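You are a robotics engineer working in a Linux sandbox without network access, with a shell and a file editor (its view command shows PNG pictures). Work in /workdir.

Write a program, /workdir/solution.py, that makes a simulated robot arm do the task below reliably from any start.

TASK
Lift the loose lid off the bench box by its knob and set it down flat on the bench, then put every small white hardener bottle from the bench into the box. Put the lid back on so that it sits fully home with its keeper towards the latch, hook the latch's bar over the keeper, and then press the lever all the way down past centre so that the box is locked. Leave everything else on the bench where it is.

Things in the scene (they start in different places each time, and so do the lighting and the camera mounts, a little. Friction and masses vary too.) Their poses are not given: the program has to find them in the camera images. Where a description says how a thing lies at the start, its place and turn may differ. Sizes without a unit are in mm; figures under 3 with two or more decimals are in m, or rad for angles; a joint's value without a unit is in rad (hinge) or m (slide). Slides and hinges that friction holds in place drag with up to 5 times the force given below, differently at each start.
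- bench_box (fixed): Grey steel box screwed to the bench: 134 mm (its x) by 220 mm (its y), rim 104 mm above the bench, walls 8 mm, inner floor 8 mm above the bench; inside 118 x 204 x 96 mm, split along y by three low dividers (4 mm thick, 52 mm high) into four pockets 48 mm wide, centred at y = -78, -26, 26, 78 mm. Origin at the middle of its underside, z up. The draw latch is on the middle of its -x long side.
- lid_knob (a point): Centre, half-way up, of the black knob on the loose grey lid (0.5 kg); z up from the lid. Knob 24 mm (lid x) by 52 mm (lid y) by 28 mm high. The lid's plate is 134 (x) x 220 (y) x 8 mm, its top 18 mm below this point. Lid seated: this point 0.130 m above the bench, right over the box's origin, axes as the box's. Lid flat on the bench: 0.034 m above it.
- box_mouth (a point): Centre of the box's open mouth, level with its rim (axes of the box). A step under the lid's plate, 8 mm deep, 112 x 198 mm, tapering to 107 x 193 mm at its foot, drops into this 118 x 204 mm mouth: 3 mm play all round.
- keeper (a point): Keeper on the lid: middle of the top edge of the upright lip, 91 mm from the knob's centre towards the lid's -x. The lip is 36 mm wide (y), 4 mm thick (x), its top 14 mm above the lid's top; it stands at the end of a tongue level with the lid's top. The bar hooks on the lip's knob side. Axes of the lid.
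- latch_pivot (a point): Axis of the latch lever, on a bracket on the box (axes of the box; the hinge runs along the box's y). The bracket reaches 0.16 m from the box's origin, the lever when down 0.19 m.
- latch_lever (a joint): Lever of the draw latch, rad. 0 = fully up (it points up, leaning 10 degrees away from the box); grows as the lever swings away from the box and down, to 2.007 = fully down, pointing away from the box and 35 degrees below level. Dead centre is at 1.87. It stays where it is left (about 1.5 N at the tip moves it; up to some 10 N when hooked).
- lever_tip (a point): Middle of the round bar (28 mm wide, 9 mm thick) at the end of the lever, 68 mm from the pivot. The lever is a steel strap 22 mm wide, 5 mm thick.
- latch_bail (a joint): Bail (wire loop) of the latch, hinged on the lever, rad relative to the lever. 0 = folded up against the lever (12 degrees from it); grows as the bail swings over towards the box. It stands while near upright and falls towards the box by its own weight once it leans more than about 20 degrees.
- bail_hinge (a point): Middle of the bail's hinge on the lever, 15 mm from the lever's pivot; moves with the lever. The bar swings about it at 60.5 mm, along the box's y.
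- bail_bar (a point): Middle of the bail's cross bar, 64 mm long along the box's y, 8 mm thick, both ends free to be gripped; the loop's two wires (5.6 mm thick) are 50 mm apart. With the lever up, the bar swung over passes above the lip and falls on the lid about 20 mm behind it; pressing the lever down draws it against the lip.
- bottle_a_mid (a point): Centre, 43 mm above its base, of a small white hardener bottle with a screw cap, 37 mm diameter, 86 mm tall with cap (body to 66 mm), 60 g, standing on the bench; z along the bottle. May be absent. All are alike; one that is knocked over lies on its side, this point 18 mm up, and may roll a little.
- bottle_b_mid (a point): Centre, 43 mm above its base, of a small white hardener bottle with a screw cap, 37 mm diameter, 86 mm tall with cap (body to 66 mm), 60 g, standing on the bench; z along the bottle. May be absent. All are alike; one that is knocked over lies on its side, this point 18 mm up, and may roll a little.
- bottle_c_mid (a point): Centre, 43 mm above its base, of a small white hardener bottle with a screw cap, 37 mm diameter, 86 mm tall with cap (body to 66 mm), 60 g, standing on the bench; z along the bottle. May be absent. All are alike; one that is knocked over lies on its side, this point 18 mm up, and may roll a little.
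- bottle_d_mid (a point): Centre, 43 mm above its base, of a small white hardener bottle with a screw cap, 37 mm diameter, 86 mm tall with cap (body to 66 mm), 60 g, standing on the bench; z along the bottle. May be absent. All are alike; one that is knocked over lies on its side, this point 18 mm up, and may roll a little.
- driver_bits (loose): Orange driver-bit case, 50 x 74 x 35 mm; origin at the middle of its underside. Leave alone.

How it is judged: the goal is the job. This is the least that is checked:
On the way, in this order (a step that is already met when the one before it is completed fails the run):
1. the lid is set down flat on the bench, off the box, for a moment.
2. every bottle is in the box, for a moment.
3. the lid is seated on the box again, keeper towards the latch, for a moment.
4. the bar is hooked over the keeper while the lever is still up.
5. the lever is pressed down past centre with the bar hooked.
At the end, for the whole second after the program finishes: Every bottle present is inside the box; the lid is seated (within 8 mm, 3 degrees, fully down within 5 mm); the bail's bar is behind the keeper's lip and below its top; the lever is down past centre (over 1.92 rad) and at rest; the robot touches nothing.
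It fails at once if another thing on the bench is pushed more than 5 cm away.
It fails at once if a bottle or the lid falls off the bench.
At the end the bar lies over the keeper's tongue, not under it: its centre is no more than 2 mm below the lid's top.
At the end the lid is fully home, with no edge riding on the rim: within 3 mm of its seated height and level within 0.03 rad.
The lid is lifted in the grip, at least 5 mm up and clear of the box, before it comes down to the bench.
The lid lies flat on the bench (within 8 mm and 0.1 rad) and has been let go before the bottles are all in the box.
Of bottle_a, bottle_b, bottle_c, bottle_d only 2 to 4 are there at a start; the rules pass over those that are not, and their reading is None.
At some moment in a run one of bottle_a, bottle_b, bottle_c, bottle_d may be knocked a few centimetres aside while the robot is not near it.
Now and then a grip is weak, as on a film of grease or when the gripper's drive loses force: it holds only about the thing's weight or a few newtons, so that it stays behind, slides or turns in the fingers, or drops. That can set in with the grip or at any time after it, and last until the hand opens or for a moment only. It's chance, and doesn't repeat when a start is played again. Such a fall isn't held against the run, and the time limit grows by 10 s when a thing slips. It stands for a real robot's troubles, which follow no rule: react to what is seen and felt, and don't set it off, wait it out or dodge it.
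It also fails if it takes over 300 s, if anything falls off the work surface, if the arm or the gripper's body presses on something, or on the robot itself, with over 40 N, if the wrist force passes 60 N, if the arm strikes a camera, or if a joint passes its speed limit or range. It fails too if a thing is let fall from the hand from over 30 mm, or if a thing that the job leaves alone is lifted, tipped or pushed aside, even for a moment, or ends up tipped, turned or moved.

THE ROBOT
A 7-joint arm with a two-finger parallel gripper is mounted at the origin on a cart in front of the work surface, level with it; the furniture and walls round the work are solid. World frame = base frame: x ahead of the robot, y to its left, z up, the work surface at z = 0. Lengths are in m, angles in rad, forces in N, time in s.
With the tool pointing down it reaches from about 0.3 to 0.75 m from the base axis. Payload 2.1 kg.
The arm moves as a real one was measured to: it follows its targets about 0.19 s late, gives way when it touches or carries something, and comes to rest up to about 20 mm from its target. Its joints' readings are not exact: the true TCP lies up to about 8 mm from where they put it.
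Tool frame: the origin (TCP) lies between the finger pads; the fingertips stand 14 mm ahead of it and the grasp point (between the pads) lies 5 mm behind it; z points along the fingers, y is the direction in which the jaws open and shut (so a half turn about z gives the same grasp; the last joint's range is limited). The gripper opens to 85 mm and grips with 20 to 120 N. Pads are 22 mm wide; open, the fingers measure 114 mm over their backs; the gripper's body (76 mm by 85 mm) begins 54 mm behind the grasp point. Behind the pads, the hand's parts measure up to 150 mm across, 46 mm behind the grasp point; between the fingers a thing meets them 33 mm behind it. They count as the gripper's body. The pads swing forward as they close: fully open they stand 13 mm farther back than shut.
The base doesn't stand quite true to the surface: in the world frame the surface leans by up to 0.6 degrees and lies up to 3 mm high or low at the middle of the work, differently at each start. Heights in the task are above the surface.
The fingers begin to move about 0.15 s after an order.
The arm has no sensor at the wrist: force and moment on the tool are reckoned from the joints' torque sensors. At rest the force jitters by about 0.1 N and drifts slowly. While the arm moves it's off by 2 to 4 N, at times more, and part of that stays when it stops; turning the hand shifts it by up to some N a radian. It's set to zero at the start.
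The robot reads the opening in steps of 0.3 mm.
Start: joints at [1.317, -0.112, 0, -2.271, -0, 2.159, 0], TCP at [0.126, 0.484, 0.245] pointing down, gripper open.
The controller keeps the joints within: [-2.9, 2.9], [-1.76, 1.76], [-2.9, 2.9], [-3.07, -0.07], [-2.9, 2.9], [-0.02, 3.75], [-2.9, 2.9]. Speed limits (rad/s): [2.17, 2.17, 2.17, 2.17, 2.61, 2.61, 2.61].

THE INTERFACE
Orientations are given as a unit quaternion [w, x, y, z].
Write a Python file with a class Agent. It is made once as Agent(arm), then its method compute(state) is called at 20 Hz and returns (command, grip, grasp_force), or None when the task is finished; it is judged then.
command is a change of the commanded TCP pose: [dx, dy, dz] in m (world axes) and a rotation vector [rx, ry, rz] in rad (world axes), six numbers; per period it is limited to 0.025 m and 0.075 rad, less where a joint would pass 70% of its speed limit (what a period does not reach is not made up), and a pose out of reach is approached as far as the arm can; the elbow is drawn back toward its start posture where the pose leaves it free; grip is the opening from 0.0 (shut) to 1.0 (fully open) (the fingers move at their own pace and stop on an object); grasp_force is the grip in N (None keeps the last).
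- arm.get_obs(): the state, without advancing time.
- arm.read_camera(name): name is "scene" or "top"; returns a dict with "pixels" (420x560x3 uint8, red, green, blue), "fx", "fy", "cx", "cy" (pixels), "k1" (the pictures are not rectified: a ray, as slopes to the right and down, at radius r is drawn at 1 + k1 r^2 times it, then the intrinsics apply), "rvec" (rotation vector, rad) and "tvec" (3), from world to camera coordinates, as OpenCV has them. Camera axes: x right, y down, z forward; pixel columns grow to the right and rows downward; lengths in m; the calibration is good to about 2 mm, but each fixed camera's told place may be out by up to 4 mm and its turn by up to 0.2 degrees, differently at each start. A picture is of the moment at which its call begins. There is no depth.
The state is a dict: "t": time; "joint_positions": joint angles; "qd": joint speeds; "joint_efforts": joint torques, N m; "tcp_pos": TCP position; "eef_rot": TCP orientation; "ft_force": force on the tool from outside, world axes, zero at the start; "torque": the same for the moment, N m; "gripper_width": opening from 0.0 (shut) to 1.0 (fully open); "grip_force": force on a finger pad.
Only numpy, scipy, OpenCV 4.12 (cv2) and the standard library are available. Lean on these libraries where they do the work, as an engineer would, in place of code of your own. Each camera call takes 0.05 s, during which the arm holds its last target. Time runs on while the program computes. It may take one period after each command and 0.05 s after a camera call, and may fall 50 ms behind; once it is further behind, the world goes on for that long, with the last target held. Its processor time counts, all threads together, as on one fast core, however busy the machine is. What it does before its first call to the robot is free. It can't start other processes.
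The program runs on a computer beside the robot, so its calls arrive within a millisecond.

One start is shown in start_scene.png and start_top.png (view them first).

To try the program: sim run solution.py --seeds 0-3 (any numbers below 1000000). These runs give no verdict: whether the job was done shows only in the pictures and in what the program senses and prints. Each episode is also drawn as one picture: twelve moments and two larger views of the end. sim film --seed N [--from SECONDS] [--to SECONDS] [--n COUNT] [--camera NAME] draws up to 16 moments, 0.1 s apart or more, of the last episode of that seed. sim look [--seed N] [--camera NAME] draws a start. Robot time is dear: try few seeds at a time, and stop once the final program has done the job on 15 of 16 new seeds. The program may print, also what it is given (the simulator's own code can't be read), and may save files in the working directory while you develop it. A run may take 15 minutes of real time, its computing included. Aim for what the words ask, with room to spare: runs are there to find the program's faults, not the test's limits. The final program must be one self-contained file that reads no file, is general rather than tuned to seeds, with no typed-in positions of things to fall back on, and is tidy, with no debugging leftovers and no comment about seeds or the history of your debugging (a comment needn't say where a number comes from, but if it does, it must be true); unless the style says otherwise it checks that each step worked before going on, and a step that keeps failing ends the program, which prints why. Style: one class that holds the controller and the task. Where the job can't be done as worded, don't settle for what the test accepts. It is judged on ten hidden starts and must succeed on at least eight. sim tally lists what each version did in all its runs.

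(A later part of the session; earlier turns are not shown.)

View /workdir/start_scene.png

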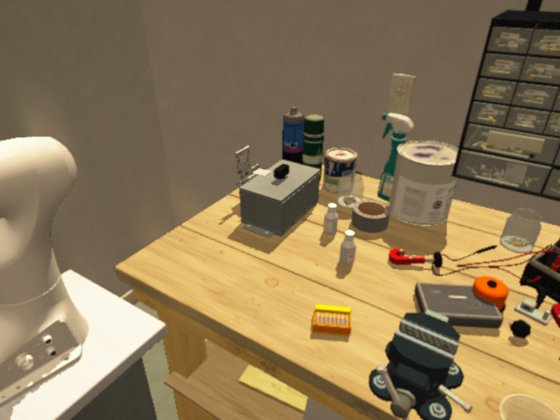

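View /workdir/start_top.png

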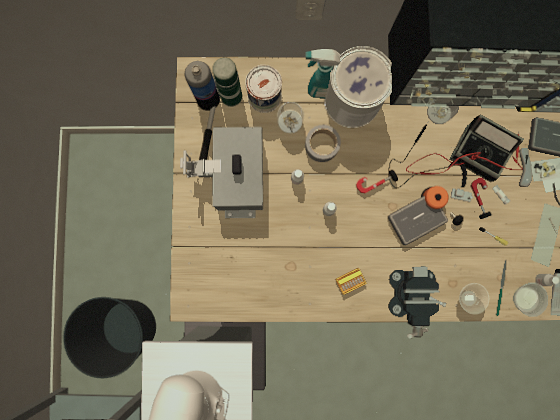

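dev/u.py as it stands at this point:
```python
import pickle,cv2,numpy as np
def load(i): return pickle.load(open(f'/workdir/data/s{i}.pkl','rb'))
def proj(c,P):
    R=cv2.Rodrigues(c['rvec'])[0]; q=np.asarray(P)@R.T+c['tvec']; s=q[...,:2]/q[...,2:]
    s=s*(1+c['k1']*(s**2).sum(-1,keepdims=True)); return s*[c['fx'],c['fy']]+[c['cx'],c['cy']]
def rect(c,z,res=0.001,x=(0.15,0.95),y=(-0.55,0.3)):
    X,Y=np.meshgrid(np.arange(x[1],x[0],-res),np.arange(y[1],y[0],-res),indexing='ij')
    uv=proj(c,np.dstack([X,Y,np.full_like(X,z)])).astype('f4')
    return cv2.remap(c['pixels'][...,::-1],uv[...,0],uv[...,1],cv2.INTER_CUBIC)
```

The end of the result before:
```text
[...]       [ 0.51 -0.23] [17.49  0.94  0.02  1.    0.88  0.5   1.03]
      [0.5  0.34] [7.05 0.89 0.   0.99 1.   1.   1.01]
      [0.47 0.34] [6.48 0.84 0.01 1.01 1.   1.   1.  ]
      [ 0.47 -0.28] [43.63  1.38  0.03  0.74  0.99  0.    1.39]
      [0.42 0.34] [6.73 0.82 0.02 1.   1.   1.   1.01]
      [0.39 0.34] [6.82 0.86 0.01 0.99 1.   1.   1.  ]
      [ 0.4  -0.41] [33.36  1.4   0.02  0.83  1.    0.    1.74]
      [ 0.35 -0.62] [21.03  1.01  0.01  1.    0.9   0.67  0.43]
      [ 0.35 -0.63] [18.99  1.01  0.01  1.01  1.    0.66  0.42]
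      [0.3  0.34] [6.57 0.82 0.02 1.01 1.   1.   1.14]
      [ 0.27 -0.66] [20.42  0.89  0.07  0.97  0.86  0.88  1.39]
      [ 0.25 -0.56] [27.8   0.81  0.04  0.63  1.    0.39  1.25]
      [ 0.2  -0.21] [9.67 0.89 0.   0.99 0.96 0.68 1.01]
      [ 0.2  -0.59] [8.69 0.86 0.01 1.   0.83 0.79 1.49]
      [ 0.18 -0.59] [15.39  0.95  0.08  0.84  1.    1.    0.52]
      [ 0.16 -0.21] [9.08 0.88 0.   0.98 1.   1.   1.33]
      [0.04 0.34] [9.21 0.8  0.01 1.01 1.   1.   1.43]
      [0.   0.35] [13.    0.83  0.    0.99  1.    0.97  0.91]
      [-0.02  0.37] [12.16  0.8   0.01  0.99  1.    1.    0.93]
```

```bash
cd /workdir; cat > solution.py <<'E'
"""Open the bench box, stow the hardener bottles, put the lid back and latch it."""
from collections import deque

import cv2
import numpy as np
from scipy import ndimage
from scipy.optimize import differential_evolution
from scipy.spatial.transform import Rotation

DT = 0.05
LAG_STEPS = 4
SERVO_GAIN = 0.11
STROKE = 0.085
UP = np.array([0.0, 0.0, 1.0])
REACH = (0.28, 0.78)
TRAVEL_Z = 0.245
LOOK_POSE = np.array([0.36, 0.23, 0.26])

RIM_Z = 0.104
BOX_HALF = np.array([0.067, 0.110])
MOUTH_HALF = np.array([0.059, 0.102])
FLOOR_Z = 0.008
POCKETS_Y = (-0.026, 0.026, -0.078, 0.078)
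KNOB_SEATED_Z = 0.130
KNOB_BENCH_Z = 0.034
KNOB_OVER_PLATE = 0.018
KNOB_HALF_HEIGHT = 0.014
KNOB_WIDTH = 0.024
BOTTLE_HEIGHT = 0.086
CAP_WIDTH = 0.021
CAP_GRIP_Z = 0.083
PIVOT_X, PIVOT_Z = -0.1255, 0.093


class Agent:
    def __init__(self, arm):
        self.arm = arm
        self.task = self.run()
        self.shift = np.zeros(3)
        self.ref = None
        self.grip, self.grip_force = 1.0, 60.0
        self.forces = deque(maxlen=6)
        self.scene_shift = np.zeros(2)
        self.wood = None

    def compute(self, state):
        self.state = state
        self.rot = Rotation.from_quat(state["eef_rot"], scalar_first=True)
        self.forces.append(np.asarray(state["ft_force"]))
        if self.ref is None:
            axis = self.rot.apply([1, 0, 0])
            self.ref = np.r_[self.pos, np.arctan2(axis[1], axis[0]), 0, 0]
            self.past = deque([self.ref] * LAG_STEPS, maxlen=LAG_STEPS)
            self.bias = np.zeros(6)
            self.sent_pos, self.sent_rot = self.pos, self.rot
        try:
            return next(self.task), self.grip, self.grip_force
        except StopIteration:
            return None
        except RuntimeError as why:
            print(f"Stopped at {state['t']:.0f} s: {why}")
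            return None

    def say(self, text):
        print(f"{self.state['t']:5.1f} s  {text}")

    # ------------------------------------------------------------------ motion
    @property
    def pos(self):
        return np.asarray(self.state["tcp_pos"]) - self.shift

    @property
    def width(self):
        return self.state["gripper_width"] * STROKE

    @staticmethod
    def tip_lead(opening):
        return 0.014 - 0.013 * (opening / STROKE) ** 2

    @staticmethod
    def tool_rot(pose):
        return Rotation.from_rotvec([pose[4], pose[5], 0]) * Rotation.from_euler("ZX", [pose[3], np.pi])

    def step(self, pose, servo=True, free=None):
        if servo:
            due = self.past[0]
            error = due[:3] - self.pos
            if free is not None:
                error -= free * (error @ free)
            turn = (self.tool_rot(due) * self.rot.inv()).as_rotvec()
            self.bias = np.clip(self.bias + SERVO_GAIN * np.r_[error, turn], -np.repeat([0.03, 0.08], 3), np.repeat([0.03, 0.08], 3))
        self.ref = np.array(pose, float)
        self.past.append(self.ref)
        move = self.ref[:3] + self.shift + self.bias[:3] - self.sent_pos
        turn = (Rotation.from_rotvec(self.bias[3:]) * self.tool_rot(pose) * self.sent_rot.inv()).as_rotvec()
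        move *= min(1, 0.024 / (np.linalg.norm(move) + 1e-9))
        turn *= min(1, 0.07 / (np.linalg.norm(turn) + 1e-9))
        self.sent_pos = self.sent_pos + move
        self.sent_rot = Rotation.from_rotvec(turn) * self.sent_rot
        return np.r_[move, turn]

    def wait(self, seconds, servo=True):
        for _ in range(round(seconds / DT)):
            yield self.step(self.ref, servo)

    def move(self, pos, yaw=None, tilt=None, speed=0.25):
        start = self.ref
        goal = np.r_[pos, start[3] if yaw is None else yaw, start[4:] if tilt is None else tilt]
        span = goal - start
        distance = np.linalg.norm(span[:3])
        seconds = max(0.3, distance / speed, 2.2 * np.sqrt(distance), np.linalg.norm(span[3:]) / 0.8)
        for a in np.linspace(0, 1, round(seconds / DT) + 1)[1:]:
            yield self.step(start + span * a * a * (3 - 2 * a))

    def settle(self, tolerance=0.001, seconds=2.0):
        calm = 0
        for _ in range(round(seconds / DT)):
            yield self.step(self.ref)
            turn = (self.tool_rot(self.ref) * self.rot.inv()).magnitude()
            calm = calm + 1 if np.linalg.norm(self.ref[:3] - self.pos) < tolerance and turn < 8 * tolerance else 0
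            if calm >= 3:
                return

    def rise(self, z=TRAVEL_Z):
        if self.ref[2] < z:
            yield from self.move(np.r_[self.ref[:2], z])

    def travel(self, pos, yaw, tilt=(0, 0)):
        yield from self.rise()
        yield from self.move(np.r_[pos[:2], max(pos[2], TRAVEL_Z)], yaw, tilt)
        if pos[2] < TRAVEL_Z:
            yield from self.move(pos)

    def relax(self):
        """Take the place where the hand stands as the target."""
        self.ref = np.r_[self.pos, self.ref[3:]]
        self.past.extend([self.ref] * LAG_STEPS)

    def feel(self, goal, beyond, force=6.0, speed=0.05):
        """Move to `goal` and up to `beyond` past it; on contact, return by how much the hand stopped short."""
        way = goal - self.ref[:3]
        length = np.linalg.norm(way)
        way /= length
        rest = np.mean(self.forces, axis=0)
        start, gone, pace = self.ref, 0.0, 0.0
        while (short := (goal - self.pos) @ way) > -beyond and gone < length + beyond + 0.05:
            if (rest - (self.forces[-1] + self.forces[-2]) / 2) @ way > force:
                for _ in range(3):
                    yield self.step(self.ref, servo=False)
                self.relax()
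                return (goal - self.pos) @ way
            pace = min(pace + 0.01, speed, max(0.02, 2 * (short - 0.01)))
            gone += pace * DT
            yield self.step(start + np.r_[way * gone, 0, 0, 0], free=way)
        self.relax()
        return None

    def jaws(self, opening, force=None):
        self.grip, self.grip_force = opening / STROKE, force or self.grip_force
        widths = []
        while len(widths) < 40 and (len(widths) < 8 or np.ptp(widths[-4:]) > 0.0004):
            yield self.step(self.ref, servo=False)
            widths.append(self.width)

    @staticmethod
    def wrist_yaw(yaw, *places):
        """Of the equivalent hand yaws, the one that keeps the last joint nearest its middle."""
        bearing = np.mean([np.arctan2(p[1], p[0]) for p in places])
        return bearing + (yaw - bearing + np.pi / 2) % np.pi - np.pi / 2

    # -------------------------------------------------------------- perception
    def picture(self, name):
        view = dict(self.arm.read_camera(name))
        view["R"] = Rotation.from_rotvec(view["rvec"]).as_matrix()
        view["centre"] = np.array([view["cx"], view["cy"]]) + (self.scene_shift if name == "scene" else 0)
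        rgb = cv2.GaussianBlur(view["pixels"].astype(np.float32), (0, 0), 0.6)
        view.update(rgb=rgb, light=rgb.mean(2), warmth=np.log((rgb[..., 0] + 8) / (rgb[..., 2] + 8)))
        return view

    def snap(self):
        top = self.top = self.picture("top")
        self.scene = self.picture("scene")
        if self.wood is None:
            warmth = np.clip(top["warmth"], 0, 0.63)
            split, _ = cv2.threshold((warmth * 400).astype(np.uint8), 0, 255, cv2.THRESH_OTSU)
            wood = warmth * 400 > split
            self.wood, self.wood_light = np.median(warmth[wood]), np.median(top["light"][wood])
        top["grey"] = (top["warmth"] < self.wood - 0.13).astype(np.float32)

    def look(self):
        yield from self.travel(LOOK_POSE, np.clip(self.ref[3], -0.8, 1.5))
        yield from self.wait(0.2)
        self.snap()

    @staticmethod
    def project(view, points):
        local = points @ view["R"].T + view["tvec"]
        slope = local[..., :2] / local[..., 2:]
        slope = slope * (1 + view["k1"] * (slope * slope).sum(-1, keepdims=True))
        return slope * [view["fx"], view["fy"]] + view["centre"]

    @staticmethod
    def backproject(view, pixel, z):
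        slope = (np.asarray(pixel, float) - view["centre"]) / [view["fx"], view["fy"]]
        slope = cv2.undistortPoints(slope[None, None], np.eye(3), np.array([view["k1"], 0, 0, 0]))[0, 0]
        ray, eye = view["R"].T @ np.r_[slope, 1], -view["R"].T @ view["tvec"]
        return eye + np.multiply.outer((z - eye[2]) / ray[2], ray)

    def sample(self, view, layer, points):
        pixels = self.project(view, points).astype(np.float32)
        values = cv2.remap(view[layer], pixels.reshape(-1, pixels.shape[-2], 2), None,
                           cv2.INTER_LINEAR, borderMode=cv2.BORDER_REPLICATE)
        return values.reshape(pixels.shape[:-1] + view[layer].shape[2:])

    @staticmethod
    def ring(radius, z, count=16):
        angle = np.arange(count) * 2 * np.pi / count
        return np.c_[radius * np.cos(angle), radius * np.sin(angle), np.full(count, z)]

    @staticmethod
    def outline(half, z):
        """Points round a rectangle and their outward normals, leaving out the stretch at the latch."""
        points, normals = [], []
        for axis in (0, 1):
            for side in (-1, 1):
                reach = half[1 - axis] - 0.004
                for along in np.linspace(-reach, reach, 20):
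                    if (axis, side) != (0, -1) or abs(along) > 0.036:
                        points.append(np.r_[np.roll([side * half[axis], along], axis), z])
                        normals.append(side * np.eye(3)[axis])
        return np.array(points), np.array(normals)

    @staticmethod
    def place(poses, points):
        """Points of a body in the world, for each of the poses (x, y, z, yaw, tilt x, tilt y)."""
        poses = np.asarray(poses)
        rot = Rotation.from_rotvec(poses[..., [4, 5, 3]] * [1, 1, 0]) * Rotation.from_rotvec(poses[..., 3:4] * UP)
        return np.asarray(points) @ np.swapaxes(rot.as_matrix(), -1, -2) + poses[..., None, :3]

    @staticmethod
    def best_pose(score, pose, spread, rounds=25):
        """The pose within `spread` of `pose` that scores highest, and its score."""
        free = np.nonzero(spread)[0]

        def expand(steps):
            poses = np.tile(pose, (steps.shape[1], 1))
            poses[:, free] += steps.T * np.asarray(spread)[free]
            return poses

        found = differential_evolution(lambda steps: -score(expand(steps)), [(-1, 1)] * len(free), maxiter=rounds,
                                       vectorized=True, updating="deferred", tol=0, polish=False, rng=0)
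        return expand(found.x[:, None])[0], -found.fun

    def plate_score(self, view, poses, band):
        """How well an even colour ends at the lid's outline."""
        points, normals = self.outline(BOX_HALF, -KNOB_OVER_PLATE)
        outside, inside, deep = (self.sample(view, "rgb", self.place(poses, points + d * band * normals))
                                 for d in (1, -1, -2.5))
        return (np.tanh(np.linalg.norm(outside - deep, axis=-1) / 40)
                - np.tanh(np.linalg.norm(inside - deep, axis=-1) / 40)).mean(-1)

    def edge_score(self, view, poses, edge):
        points, normals = edge
        outside, inside = (self.sample(view, "rgb", self.place(poses, points + d * normals)) for d in (0.0012, -0.0012))
        return np.sqrt(np.linalg.norm(outside - inside, axis=-1)).mean(-1)

    def knob_pixels(self):
        light = self.top["light"]
        dark = (light < 0.6 * cv2.medianBlur(light.astype(np.uint8), 31)).astype(np.uint8)
        dark = cv2.morphologyEx(dark, cv2.MORPH_OPEN, np.ones((5, 5), np.uint8))
        for contour in cv2.findContours(dark, cv2.RETR_LIST, cv2.CHAIN_APPROX_NONE)[0]:
            pixel, size, _ = cv2.minAreaRect(contour)
            spot = self.backproject(self.top, pixel, KNOB_SEATED_Z)
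            if (5 < min(size) < 20 and 11 < max(size) < 32 and 0.22 < np.hypot(*spot[:2]) < REACH[1]
                    and self.sample(self.top, "grey", spot + self.ring(0.04, 0)).mean() > 0.8):
                yield pixel

    def fit_flat_lid(self, pixel, z):
        pose = np.r_[self.backproject(self.top, pixel, z + 0.007)[:2], z, 0, 0, 0]
        pose, _ = self.best_pose(lambda p: self.plate_score(self.top, p, 0.005), pose, [0.006, 0.006, 0, 1.7, 0, 0], 15)
        pose, score = self.best_pose(lambda p: self.plate_score(self.top, p, 0.002), pose, [0.005, 0.005, 0, 0.06, 0, 0], 20)
        edge = self.outline(BOX_HALF, -KNOB_OVER_PLATE)
        pose, _ = self.best_pose(lambda p: self.edge_score(self.top, p, edge), pose, [0.0035, 0.0035, 0, 0.02, 0, 0], 20)
        return pose, score

    def face_keeper(self, pose):
        """Turn a lid pose by half a turn if the bright tongue is on its other side."""
        tongue = np.array([[x, y, -KNOB_OVER_PLATE] for x in (-0.055, -0.061, -0.075, -0.082) for y in (-0.01, 0, 0.01)])
        poses = np.array([pose, pose + [0, 0, 0, np.pi, 0, 0]])
        points = self.place(poses, tongue)
        pose = poses[np.argmax((self.sample(self.top, "light", points) * self.sample(self.top, "grey", points)).mean(-1))]
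        pose[3] = (pose[3] + np.pi) % (2 * np.pi) - np.pi
        return pose

    def find_lid(self, heights=(KNOB_BENCH_Z, KNOB_SEATED_Z)):
        fits = [self.fit_flat_lid(pixel, z) for pixel in self.knob_pixels() for z in heights]
        pose, score = max(fits, key=lambda fit: fit[1], default=(None, 0))
        if score < 0.3:
            raise RuntimeError("the lid is not to be seen")
        return self.face_keeper(pose)

    def align_scene_camera(self, lid):
        seen, _ = self.best_pose(lambda p: self.plate_score(self.scene, p, 0.003), lid, [0.02, 0.02, 0, 0, 0, 0])
        edge = self.outline(BOX_HALF, -KNOB_OVER_PLATE)
        seen, _ = self.best_pose(lambda p: self.edge_score(self.scene, p, edge), seen, [0.004, 0.004, 0, 0, 0, 0])
        self.scene_shift = self.project(self.scene, seen[:3]) - self.project(self.scene, lid[:3])
        self.scene["centre"] = self.scene["centre"] + self.scene_shift

    def fit_rim(self):
        edges = self.outline(BOX_HALF, RIM_Z), self.outline(MOUTH_HALF, RIM_Z)
        return self.best_pose(lambda p: sum(self.edge_score(self.top, p, e) for e in edges), self.box,
                              [0.004, 0.004, 0, 0.025, 0, 0])[0]

    def on_box(self, x, y, z):
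        return self.place(self.box, [[x, y, z]])[0]

    def in_box_frame(self, point):
        return Rotation.from_euler("z", -self.box[3]).apply(point - self.box[:3])

    def standing_bottles(self):
        top, found = self.top, []
        blue = np.ascontiguousarray(top["rgb"][..., 2])
        spot = cv2.GaussianBlur(blue, (0, 0), 2.2) - cv2.GaussianBlur(blue, (0, 0), 4.0)
        for v, u in np.argwhere((spot == ndimage.maximum_filter(spot, 9)) & (spot > 0.1 * self.wood_light)):
            base = self.backproject(top, (u, v), BOTTLE_HEIGHT) * [1, 1, 0]
            if not REACH[0] < np.hypot(*base[:2]) < REACH[1]:
                continue
            inner, outer = self.ring(0.008, BOTTLE_HEIGHT), self.ring(0.013, BOTTLE_HEIGHT)
            base = self.best_pose(lambda p: (self.sample(top, "light", self.place(p, inner))
                                             - self.sample(top, "light", self.place(p, outer))).mean(-1),
                                  np.r_[base, 0, 0, 0], [0.003, 0.003, 0, 0, 0, 0], 6)[0][:3]
            cap = self.sample(top, "light", base + np.r_[self.ring(0.006, BOTTLE_HEIGHT), self.ring(0.002, BOTTLE_HEIGHT)])
            shoulder = self.sample(top, "light", base + self.ring(0.014, BOTTLE_HEIGHT))
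            body = self.sample(top, "grey", base + self.ring(0.013, 0.05))
            around = self.sample(top, "grey", base + self.ring(0.028, 0.04))
            if (cap.min() > self.wood_light and np.percentile(shoulder, 80) < 0.9 * cap.mean()
                    and body.mean() > 0.9 and around.mean() < 0.5):
                found.append(base)
        return found

    def clearance_map(self, cell=0.004):
        """Points of the bench and each one's distance to anything that is not bare wood."""
        x, y = np.meshgrid(np.arange(0.1, 0.9, cell), np.arange(-0.8, 0.5, cell), indexing="ij")
        points = np.dstack([x, y, np.zeros_like(x)])
        taken = np.abs(self.sample(self.top, "warmth", points) - self.wood) > 0.14
        taken = ndimage.binary_opening(taken, np.ones((2, 2)))
        return points, (ndimage.distance_transform_edt(~taken) * cell).astype(np.float32)

    def choose_lid_place(self, bottles, cell=0.004):
        points, room = self.clearance_map(cell)
        for bottle in bottles:
            room = np.minimum(room, np.linalg.norm(points - bottle, axis=-1) - 0.08).astype(np.float32)
        radius = np.linalg.norm(points, axis=-1)
        cost = 0.03 * np.linalg.norm(points - self.box[:3], axis=-1) + ((radius < 0.33) | (radius > 0.68))
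        shape = np.array([[-0.067, -0.11, 0], [0.067, -0.11, 0], [0.067, 0.11, 0], [-0.067, 0.11, 0],
                          [-0.067, 0.018, 0], [-0.093, 0.018, 0], [-0.093, -0.018, 0], [-0.067, -0.018, 0]])
        options = []
        for turn in np.radians(np.arange(-105, 106, 15)):
            yaw = self.box[3] + turn
            corners = self.place([0, 0, 0, yaw, 0, 0], shape)[:, 1::-1] / cell + 35
            kernel = cv2.fillPoly(np.zeros((71, 71), np.uint8), [np.round(corners).astype(np.int32)], 1)
            gap = cv2.erode(room, kernel)
            merit = np.minimum(gap, 0.04) - cost - 0.003 * abs(turn)
            best = np.unravel_index(np.argmax(merit), merit.shape)
            options.append((merit[best], gap[best], np.r_[points[best][:2], KNOB_BENCH_Z, yaw, 0, 0]))
        _, gap, pose = max(options, key=lambda option: option[0])
        if gap < 0.008:
            raise RuntimeError("there is no free place on the bench for the lid")
        return pose

    # --------------------------------------------------------------------- lid
    def grasp_lid(self, lid, yaw):
        self.grip = 1.0
        plate = lid[:3] + UP * (self.tip_lead(STROKE) - KNOB_OVER_PLATE)
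        yield from self.travel(plate + 0.05 * UP, yaw)
        yield from self.settle(0.002)
        short = yield from self.feel(plate, 0.02, force=5)
        self.say(f"plate short {short}")
        if short is None:
            return False
        if not self.shift.any():
            self.shift = short * UP
            self.relax()
        yield from self.move(np.r_[lid[:2], self.pos[2] + 0.016])
        yield from self.settle()
        yield from self.jaws(0, 100)
        self.relax()
        self.say(f"knob {self.width:.4f} {self.state['grip_force']:.0f} {self.pos - lid[:3]}")
        return self.holds(KNOB_WIDTH)

    def holds(self, width):
        return abs(self.width - width) < 0.005

    def carry_lid(self, lid, goal):
        turn = (goal[3] - lid[3] + np.pi) % (2 * np.pi) - np.pi
        yaw = self.wrist_yaw(lid[3] + np.pi / 2 + turn / 2, lid, goal) - turn / 2
        if (yield from self.grasp_lid(lid, yaw)):
            height = KNOB_SEATED_Z + 0.032
            yield from self.rise(height)
            yield from self.wait(0.2)
            away = goal if goal[2] < 0.1 else lid
            gate = self.on_box(0, np.copysign(0.15, self.in_box_frame(away[:3])[1]), height)
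            if self.holds(KNOB_WIDTH):
                yield from self.move(gate, self.wrist_yaw(self.box[3] + np.pi / 2, self.box))
                yield from self.move(np.r_[goal[:2], height], yaw + turn)
            if self.holds(KNOB_WIDTH):
                yield from self.settle()
                short = yield from self.feel(goal[:3] - 0.001 * UP, 0.015, force=11)
                self.say(f"lid down short {short} {self.pos - goal[:3]}")
                yield from self.wait(0.3, servo=False)
        yield from self.jaws(0.06)

    def feel_box(self):
        """Touch the four inner walls to learn where the arm's readings put the box."""
        self.grip = 0.0
        z = RIM_Z - 0.012 + self.tip_lead(0)
        yield from self.travel(self.on_box(0, 0, z), self.wrist_yaw(self.box[3] + np.pi / 2, self.box))
        error = np.zeros(3)
        for axis, finger in ((0, 0.008), (1, 0.011)):
            shorts = []
            for side in (1, -1):
                way = side * np.eye(3)[axis]
                wall = way * (MOUTH_HALF[axis] - finger) + z * UP
                yield from self.move(self.on_box(*(wall - 0.025 * way)))
                yield from self.settle(0.003, 0.6)
                shorts.append((yield from self.feel(self.on_box(*wall), 0.025)))
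            self.say(f"walls {shorts}")
            if None in shorts or abs(sum(shorts)) > 0.012:
                raise RuntimeError("the box's walls are not felt where they are seen")
            error[axis] = (shorts[1] - shorts[0]) / 2
        self.shift = self.shift + Rotation.from_euler("z", self.box[3]).apply(error)
        self.relax()
        self.say(f"shift {self.shift}")
        yield from self.move(self.on_box(0, -0.06, z + 0.01))

    # ----------------------------------------------------------------- bottles
    def stow(self, bottle, pocket):
        yaw = self.wrist_yaw(self.box[3] + np.pi / 2, self.box)
        self.grip = 0.045 / STROKE
        grasp = bottle + CAP_GRIP_Z * UP
        yield from self.travel(grasp + 0.04 * UP, yaw)
        yield from self.settle(0.0015)
        yield from self.move(grasp)
        yield from self.settle()
        yield from self.jaws(0, 40)
        self.say(f"cap {self.width:.4f} {self.state['grip_force']:.0f}")
        if self.holds(CAP_WIDTH):
            height = CAP_GRIP_Z + RIM_Z + 0.025
            yield from self.rise(height)
            yield from self.wait(0.1)
        if self.holds(CAP_WIDTH):
            yield from self.move(self.on_box(0, pocket, height))
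            yield from self.move(self.on_box(0, pocket, height - 0.015))
            yield from self.settle()
        if self.holds(CAP_WIDTH):
            short = yield from self.feel(self.on_box(0, pocket, FLOOR_Z + CAP_GRIP_Z), 0.012, force=5, speed=0.06)
            self.say(f"bottle down short {short} {self.in_box_frame(self.pos)}")
            yield from self.wait(0.2, servo=False)
        yield from self.jaws(0.045)

    # ------------------------------------------------------------------- latch
    def swing_bail(self):
        opening = 0.040
        self.grip, lead = opening / STROKE, self.tip_lead(opening)
        yield from self.travel(self.on_box(-0.178, 0, 0.150 + lead), self.wrist_yaw(self.box[3], self.box))
        yield from self.settle()
        yield from self.move(self.on_box(-0.105, 0, 0.148 + lead), speed=0.04)
        yield from self.move(self.on_box(-0.078, 0, 0.131 + lead), speed=0.04)
        yield from self.settle()

    def press_lever(self):
        self.grip, lead = 0.0, self.tip_lead(0)
        yield from self.travel(self.on_box(-0.108, 0, 0.142 + lead), self.wrist_yaw(self.box[3], self.box))
        yield from self.settle()
        start = self.ref
        for angle in np.radians(np.linspace(0, 72, 50)):
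            corner = np.array([PIVOT_X, 0, PIVOT_Z]) + 0.053 * np.array([-np.sin(angle), 0, np.cos(angle)])
            yield self.step(np.r_[self.on_box(*(corner + [0.013, 0, lead + 0.002])), start[3:]])
        yield from self.wait(0.4)
        yield from self.move(self.ref[:3] + 0.025 * UP)
        yield from self.move(self.on_box(-0.184, 0, 0.135 + lead))
        yield from self.settle()
        self.snap()
        short = yield from self.feel(self.on_box(-0.184, 0, 0.060 + lead), 0.015, force=28, speed=0.03)
        self.say(f"lever short {short} {self.in_box_frame(self.pos)}")

    # -------------------------------------------------------------------- task
    def run(self):
        self.snap()
        lid = self.find_lid([KNOB_SEATED_Z])
        self.box = lid * [1, 1, 0, 1, 1, 1]
        self.align_scene_camera(lid)
        bottles = self.standing_bottles()
        park = self.choose_lid_place(bottles)
        self.say(f"lid {lid} park {park} bottles {np.round(bottles, 4)}")
        yield from self.carry_lid(lid, park)
        yield from self.look()
        lid = self.find_lid()
        rim = self.fit_rim()
        self.say(f"lid-park {lid - park} rim-lid {rim - self.box}")
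        self.box = rim
        yield from self.feel_box()
        for pocket in POCKETS_Y:
            yield from self.look()
            bottles = self.standing_bottles()
            if not bottles:
                break
            yield from self.stow(bottles[0], pocket)
        else:
            yield from self.look()
        yield from self.carry_lid(self.find_lid(), self.box + [0, 0, KNOB_SEATED_Z, 0, 0, 0])
        yield from self.look()
        self.say(f"lid-box {self.find_lid() - self.box}")
        yield from self.swing_bail()
        yield from self.look()
        yield from self.press_lever()
        yield from self.look()
E
cat > dev/mk.py <<'E'
import sys
src=open('/workdir/solution.py').read()
extra=open(sys.argv[1]).read() if len(sys.argv)>1 else ''
open('/workdir/dev/dbg.py','w').write(src+'''
import pickle,time,sys,traceback
np.set_printoptions(precision=4,suppress=True,linewidth=200)
Base=Agent
class Agent(Base):
    def __init__(s,arm):
        s.log=[]; s.shots=[]; s.msgs=[]; s.name=None; super().__init__(arm)
    def say(s,t):
        s.msgs.append((s.state['t'],t)); super().say(t)
    def snap(s):
        super().snap()
        k=('pixels','fx','fy','cx','cy','k1','rvec','tvec')
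        s.shots.append(dict(t=s.state['t'],top={a:s.top[a] for a in k},scene={a:s.scene[a] for a in k}))
    def compute(s,st):
        try: r=super().compute(st)
        except Exception: traceback.print_exc(file=sys.stdout); r=None
        s.log.append(dict(st,ref=s.ref,due=s.past[0],pos=s.pos,bias=s.bias.copy(),grip=s.grip))
        if r is None or (st['t']>295 and s.name is None) or len(s.log)%400==0:
            s.name='/workdir/data/run_%d.pkl'%(abs(s.shots[0]['top']['tvec'][0])*1e6)
            pickle.dump(dict(log=s.log,shots=s.shots,msgs=s.msgs,box=getattr(s,'box',None),shift=s.shift,scene_shift=s.scene_shift),open(s.name,'wb'))
            if r is None: print(s.name)
        return r
'''+extra)
E
cat > dev/off.py <<'E'
import sys; sys.path.insert(0,'/workdir')
from u import *; import solution, time
from solution import *
np.set_printoptions(precision=4,suppress=True,linewidth=200)
class Arm:
    def read_camera(s,n): return s.d[n]
def agent(d):
    arm=Arm(); arm.d=d; a=Agent(arm); a.state={'t':0}; a.snap(); return a
E
cat > dev/t3.py <<'E'
from off import *
for i in range(12):
    t=time.time(); a=agent(load(i)); lid=a.find_lid([.13]); a.box=lid*[1,1,0,1,1,1]; a.align_scene_camera(lid); b=a.standing_bottles(); t1=time.time()-t
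    k=[a.backproject(a.top,p,.137)[:2]-lid[:2] for p in a.knob_pixels()]; k=min(k,key=np.linalg.norm)
    print(i,lid[[0,1,3]],k*1e3,len(b),a.choose_lid_place(b)[[0,1,3]],'%.2f %.2f'%(t1,time.time()-t))
E
python3 dev/t3.py
```

```text
0 [ 0.5608 -0.1644 -1.7168] [-1.2893 -3.0358] 4 [ 0.424   0.048  -1.7168] 0.52 0.76
1 [ 0.6038 -0.1001 -1.4369] [-1.9527  2.1965] 2 [ 0.36   -0.076  -0.1279] 0.87 1.10
2 [ 0.5657 -0.1809 -1.696 ] [-1.1534 -2.0611] 4 [ 0.328  -0.068  -3.2668] 0.47 0.70
3 [ 0.5892 -0.1901 -1.5435] [-1.9793 -2.0029] 2 [ 0.424  -0.016  -1.5435] 0.54 0.78
4 [ 0.6    -0.1465 -1.6944] [-1.6606 -1.9684] 3 [ 0.36   -0.084  -0.3854] 0.61 0.84
5 [ 0.6549 -0.1262 -1.6391] [-2.107  -1.9523] 2 [ 0.372  -0.12   -1.6391] 0.74 1.00
6 [ 0.5817 -0.1466 -1.6031] [-1.5831 -0.7977] 4 [ 0.344  -0.084  -0.2941] 0.64 0.82
7 [ 0.6227 -0.158  -1.6425] [-1.6535 -1.0721] 3 [ 0.38   -0.084  -0.5953] 0.50 0.70
8 [ 0.5994 -0.1015 -1.4841] [-1.9565 -2.6335] 3 [ 0.356  -0.092  -0.1751] 0.75 0.98
9 [ 0.6004 -0.1941 -1.4949] [-2.5446 -1.5125] 4 [ 0.38   -0.056  -1.2331] 0.54 0.72
10 [ 0.6289 -0.1539 -1.6793] [-1.3656  1.6761] 4 [ 0.488   0.056  -1.6793] 0.33 0.51
11 [ 0.6114 -0.183  -1.7114] [-2.633  -1.0122] 4 [ 0.376  -0.088  -0.6642] 0.66 0.87
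```

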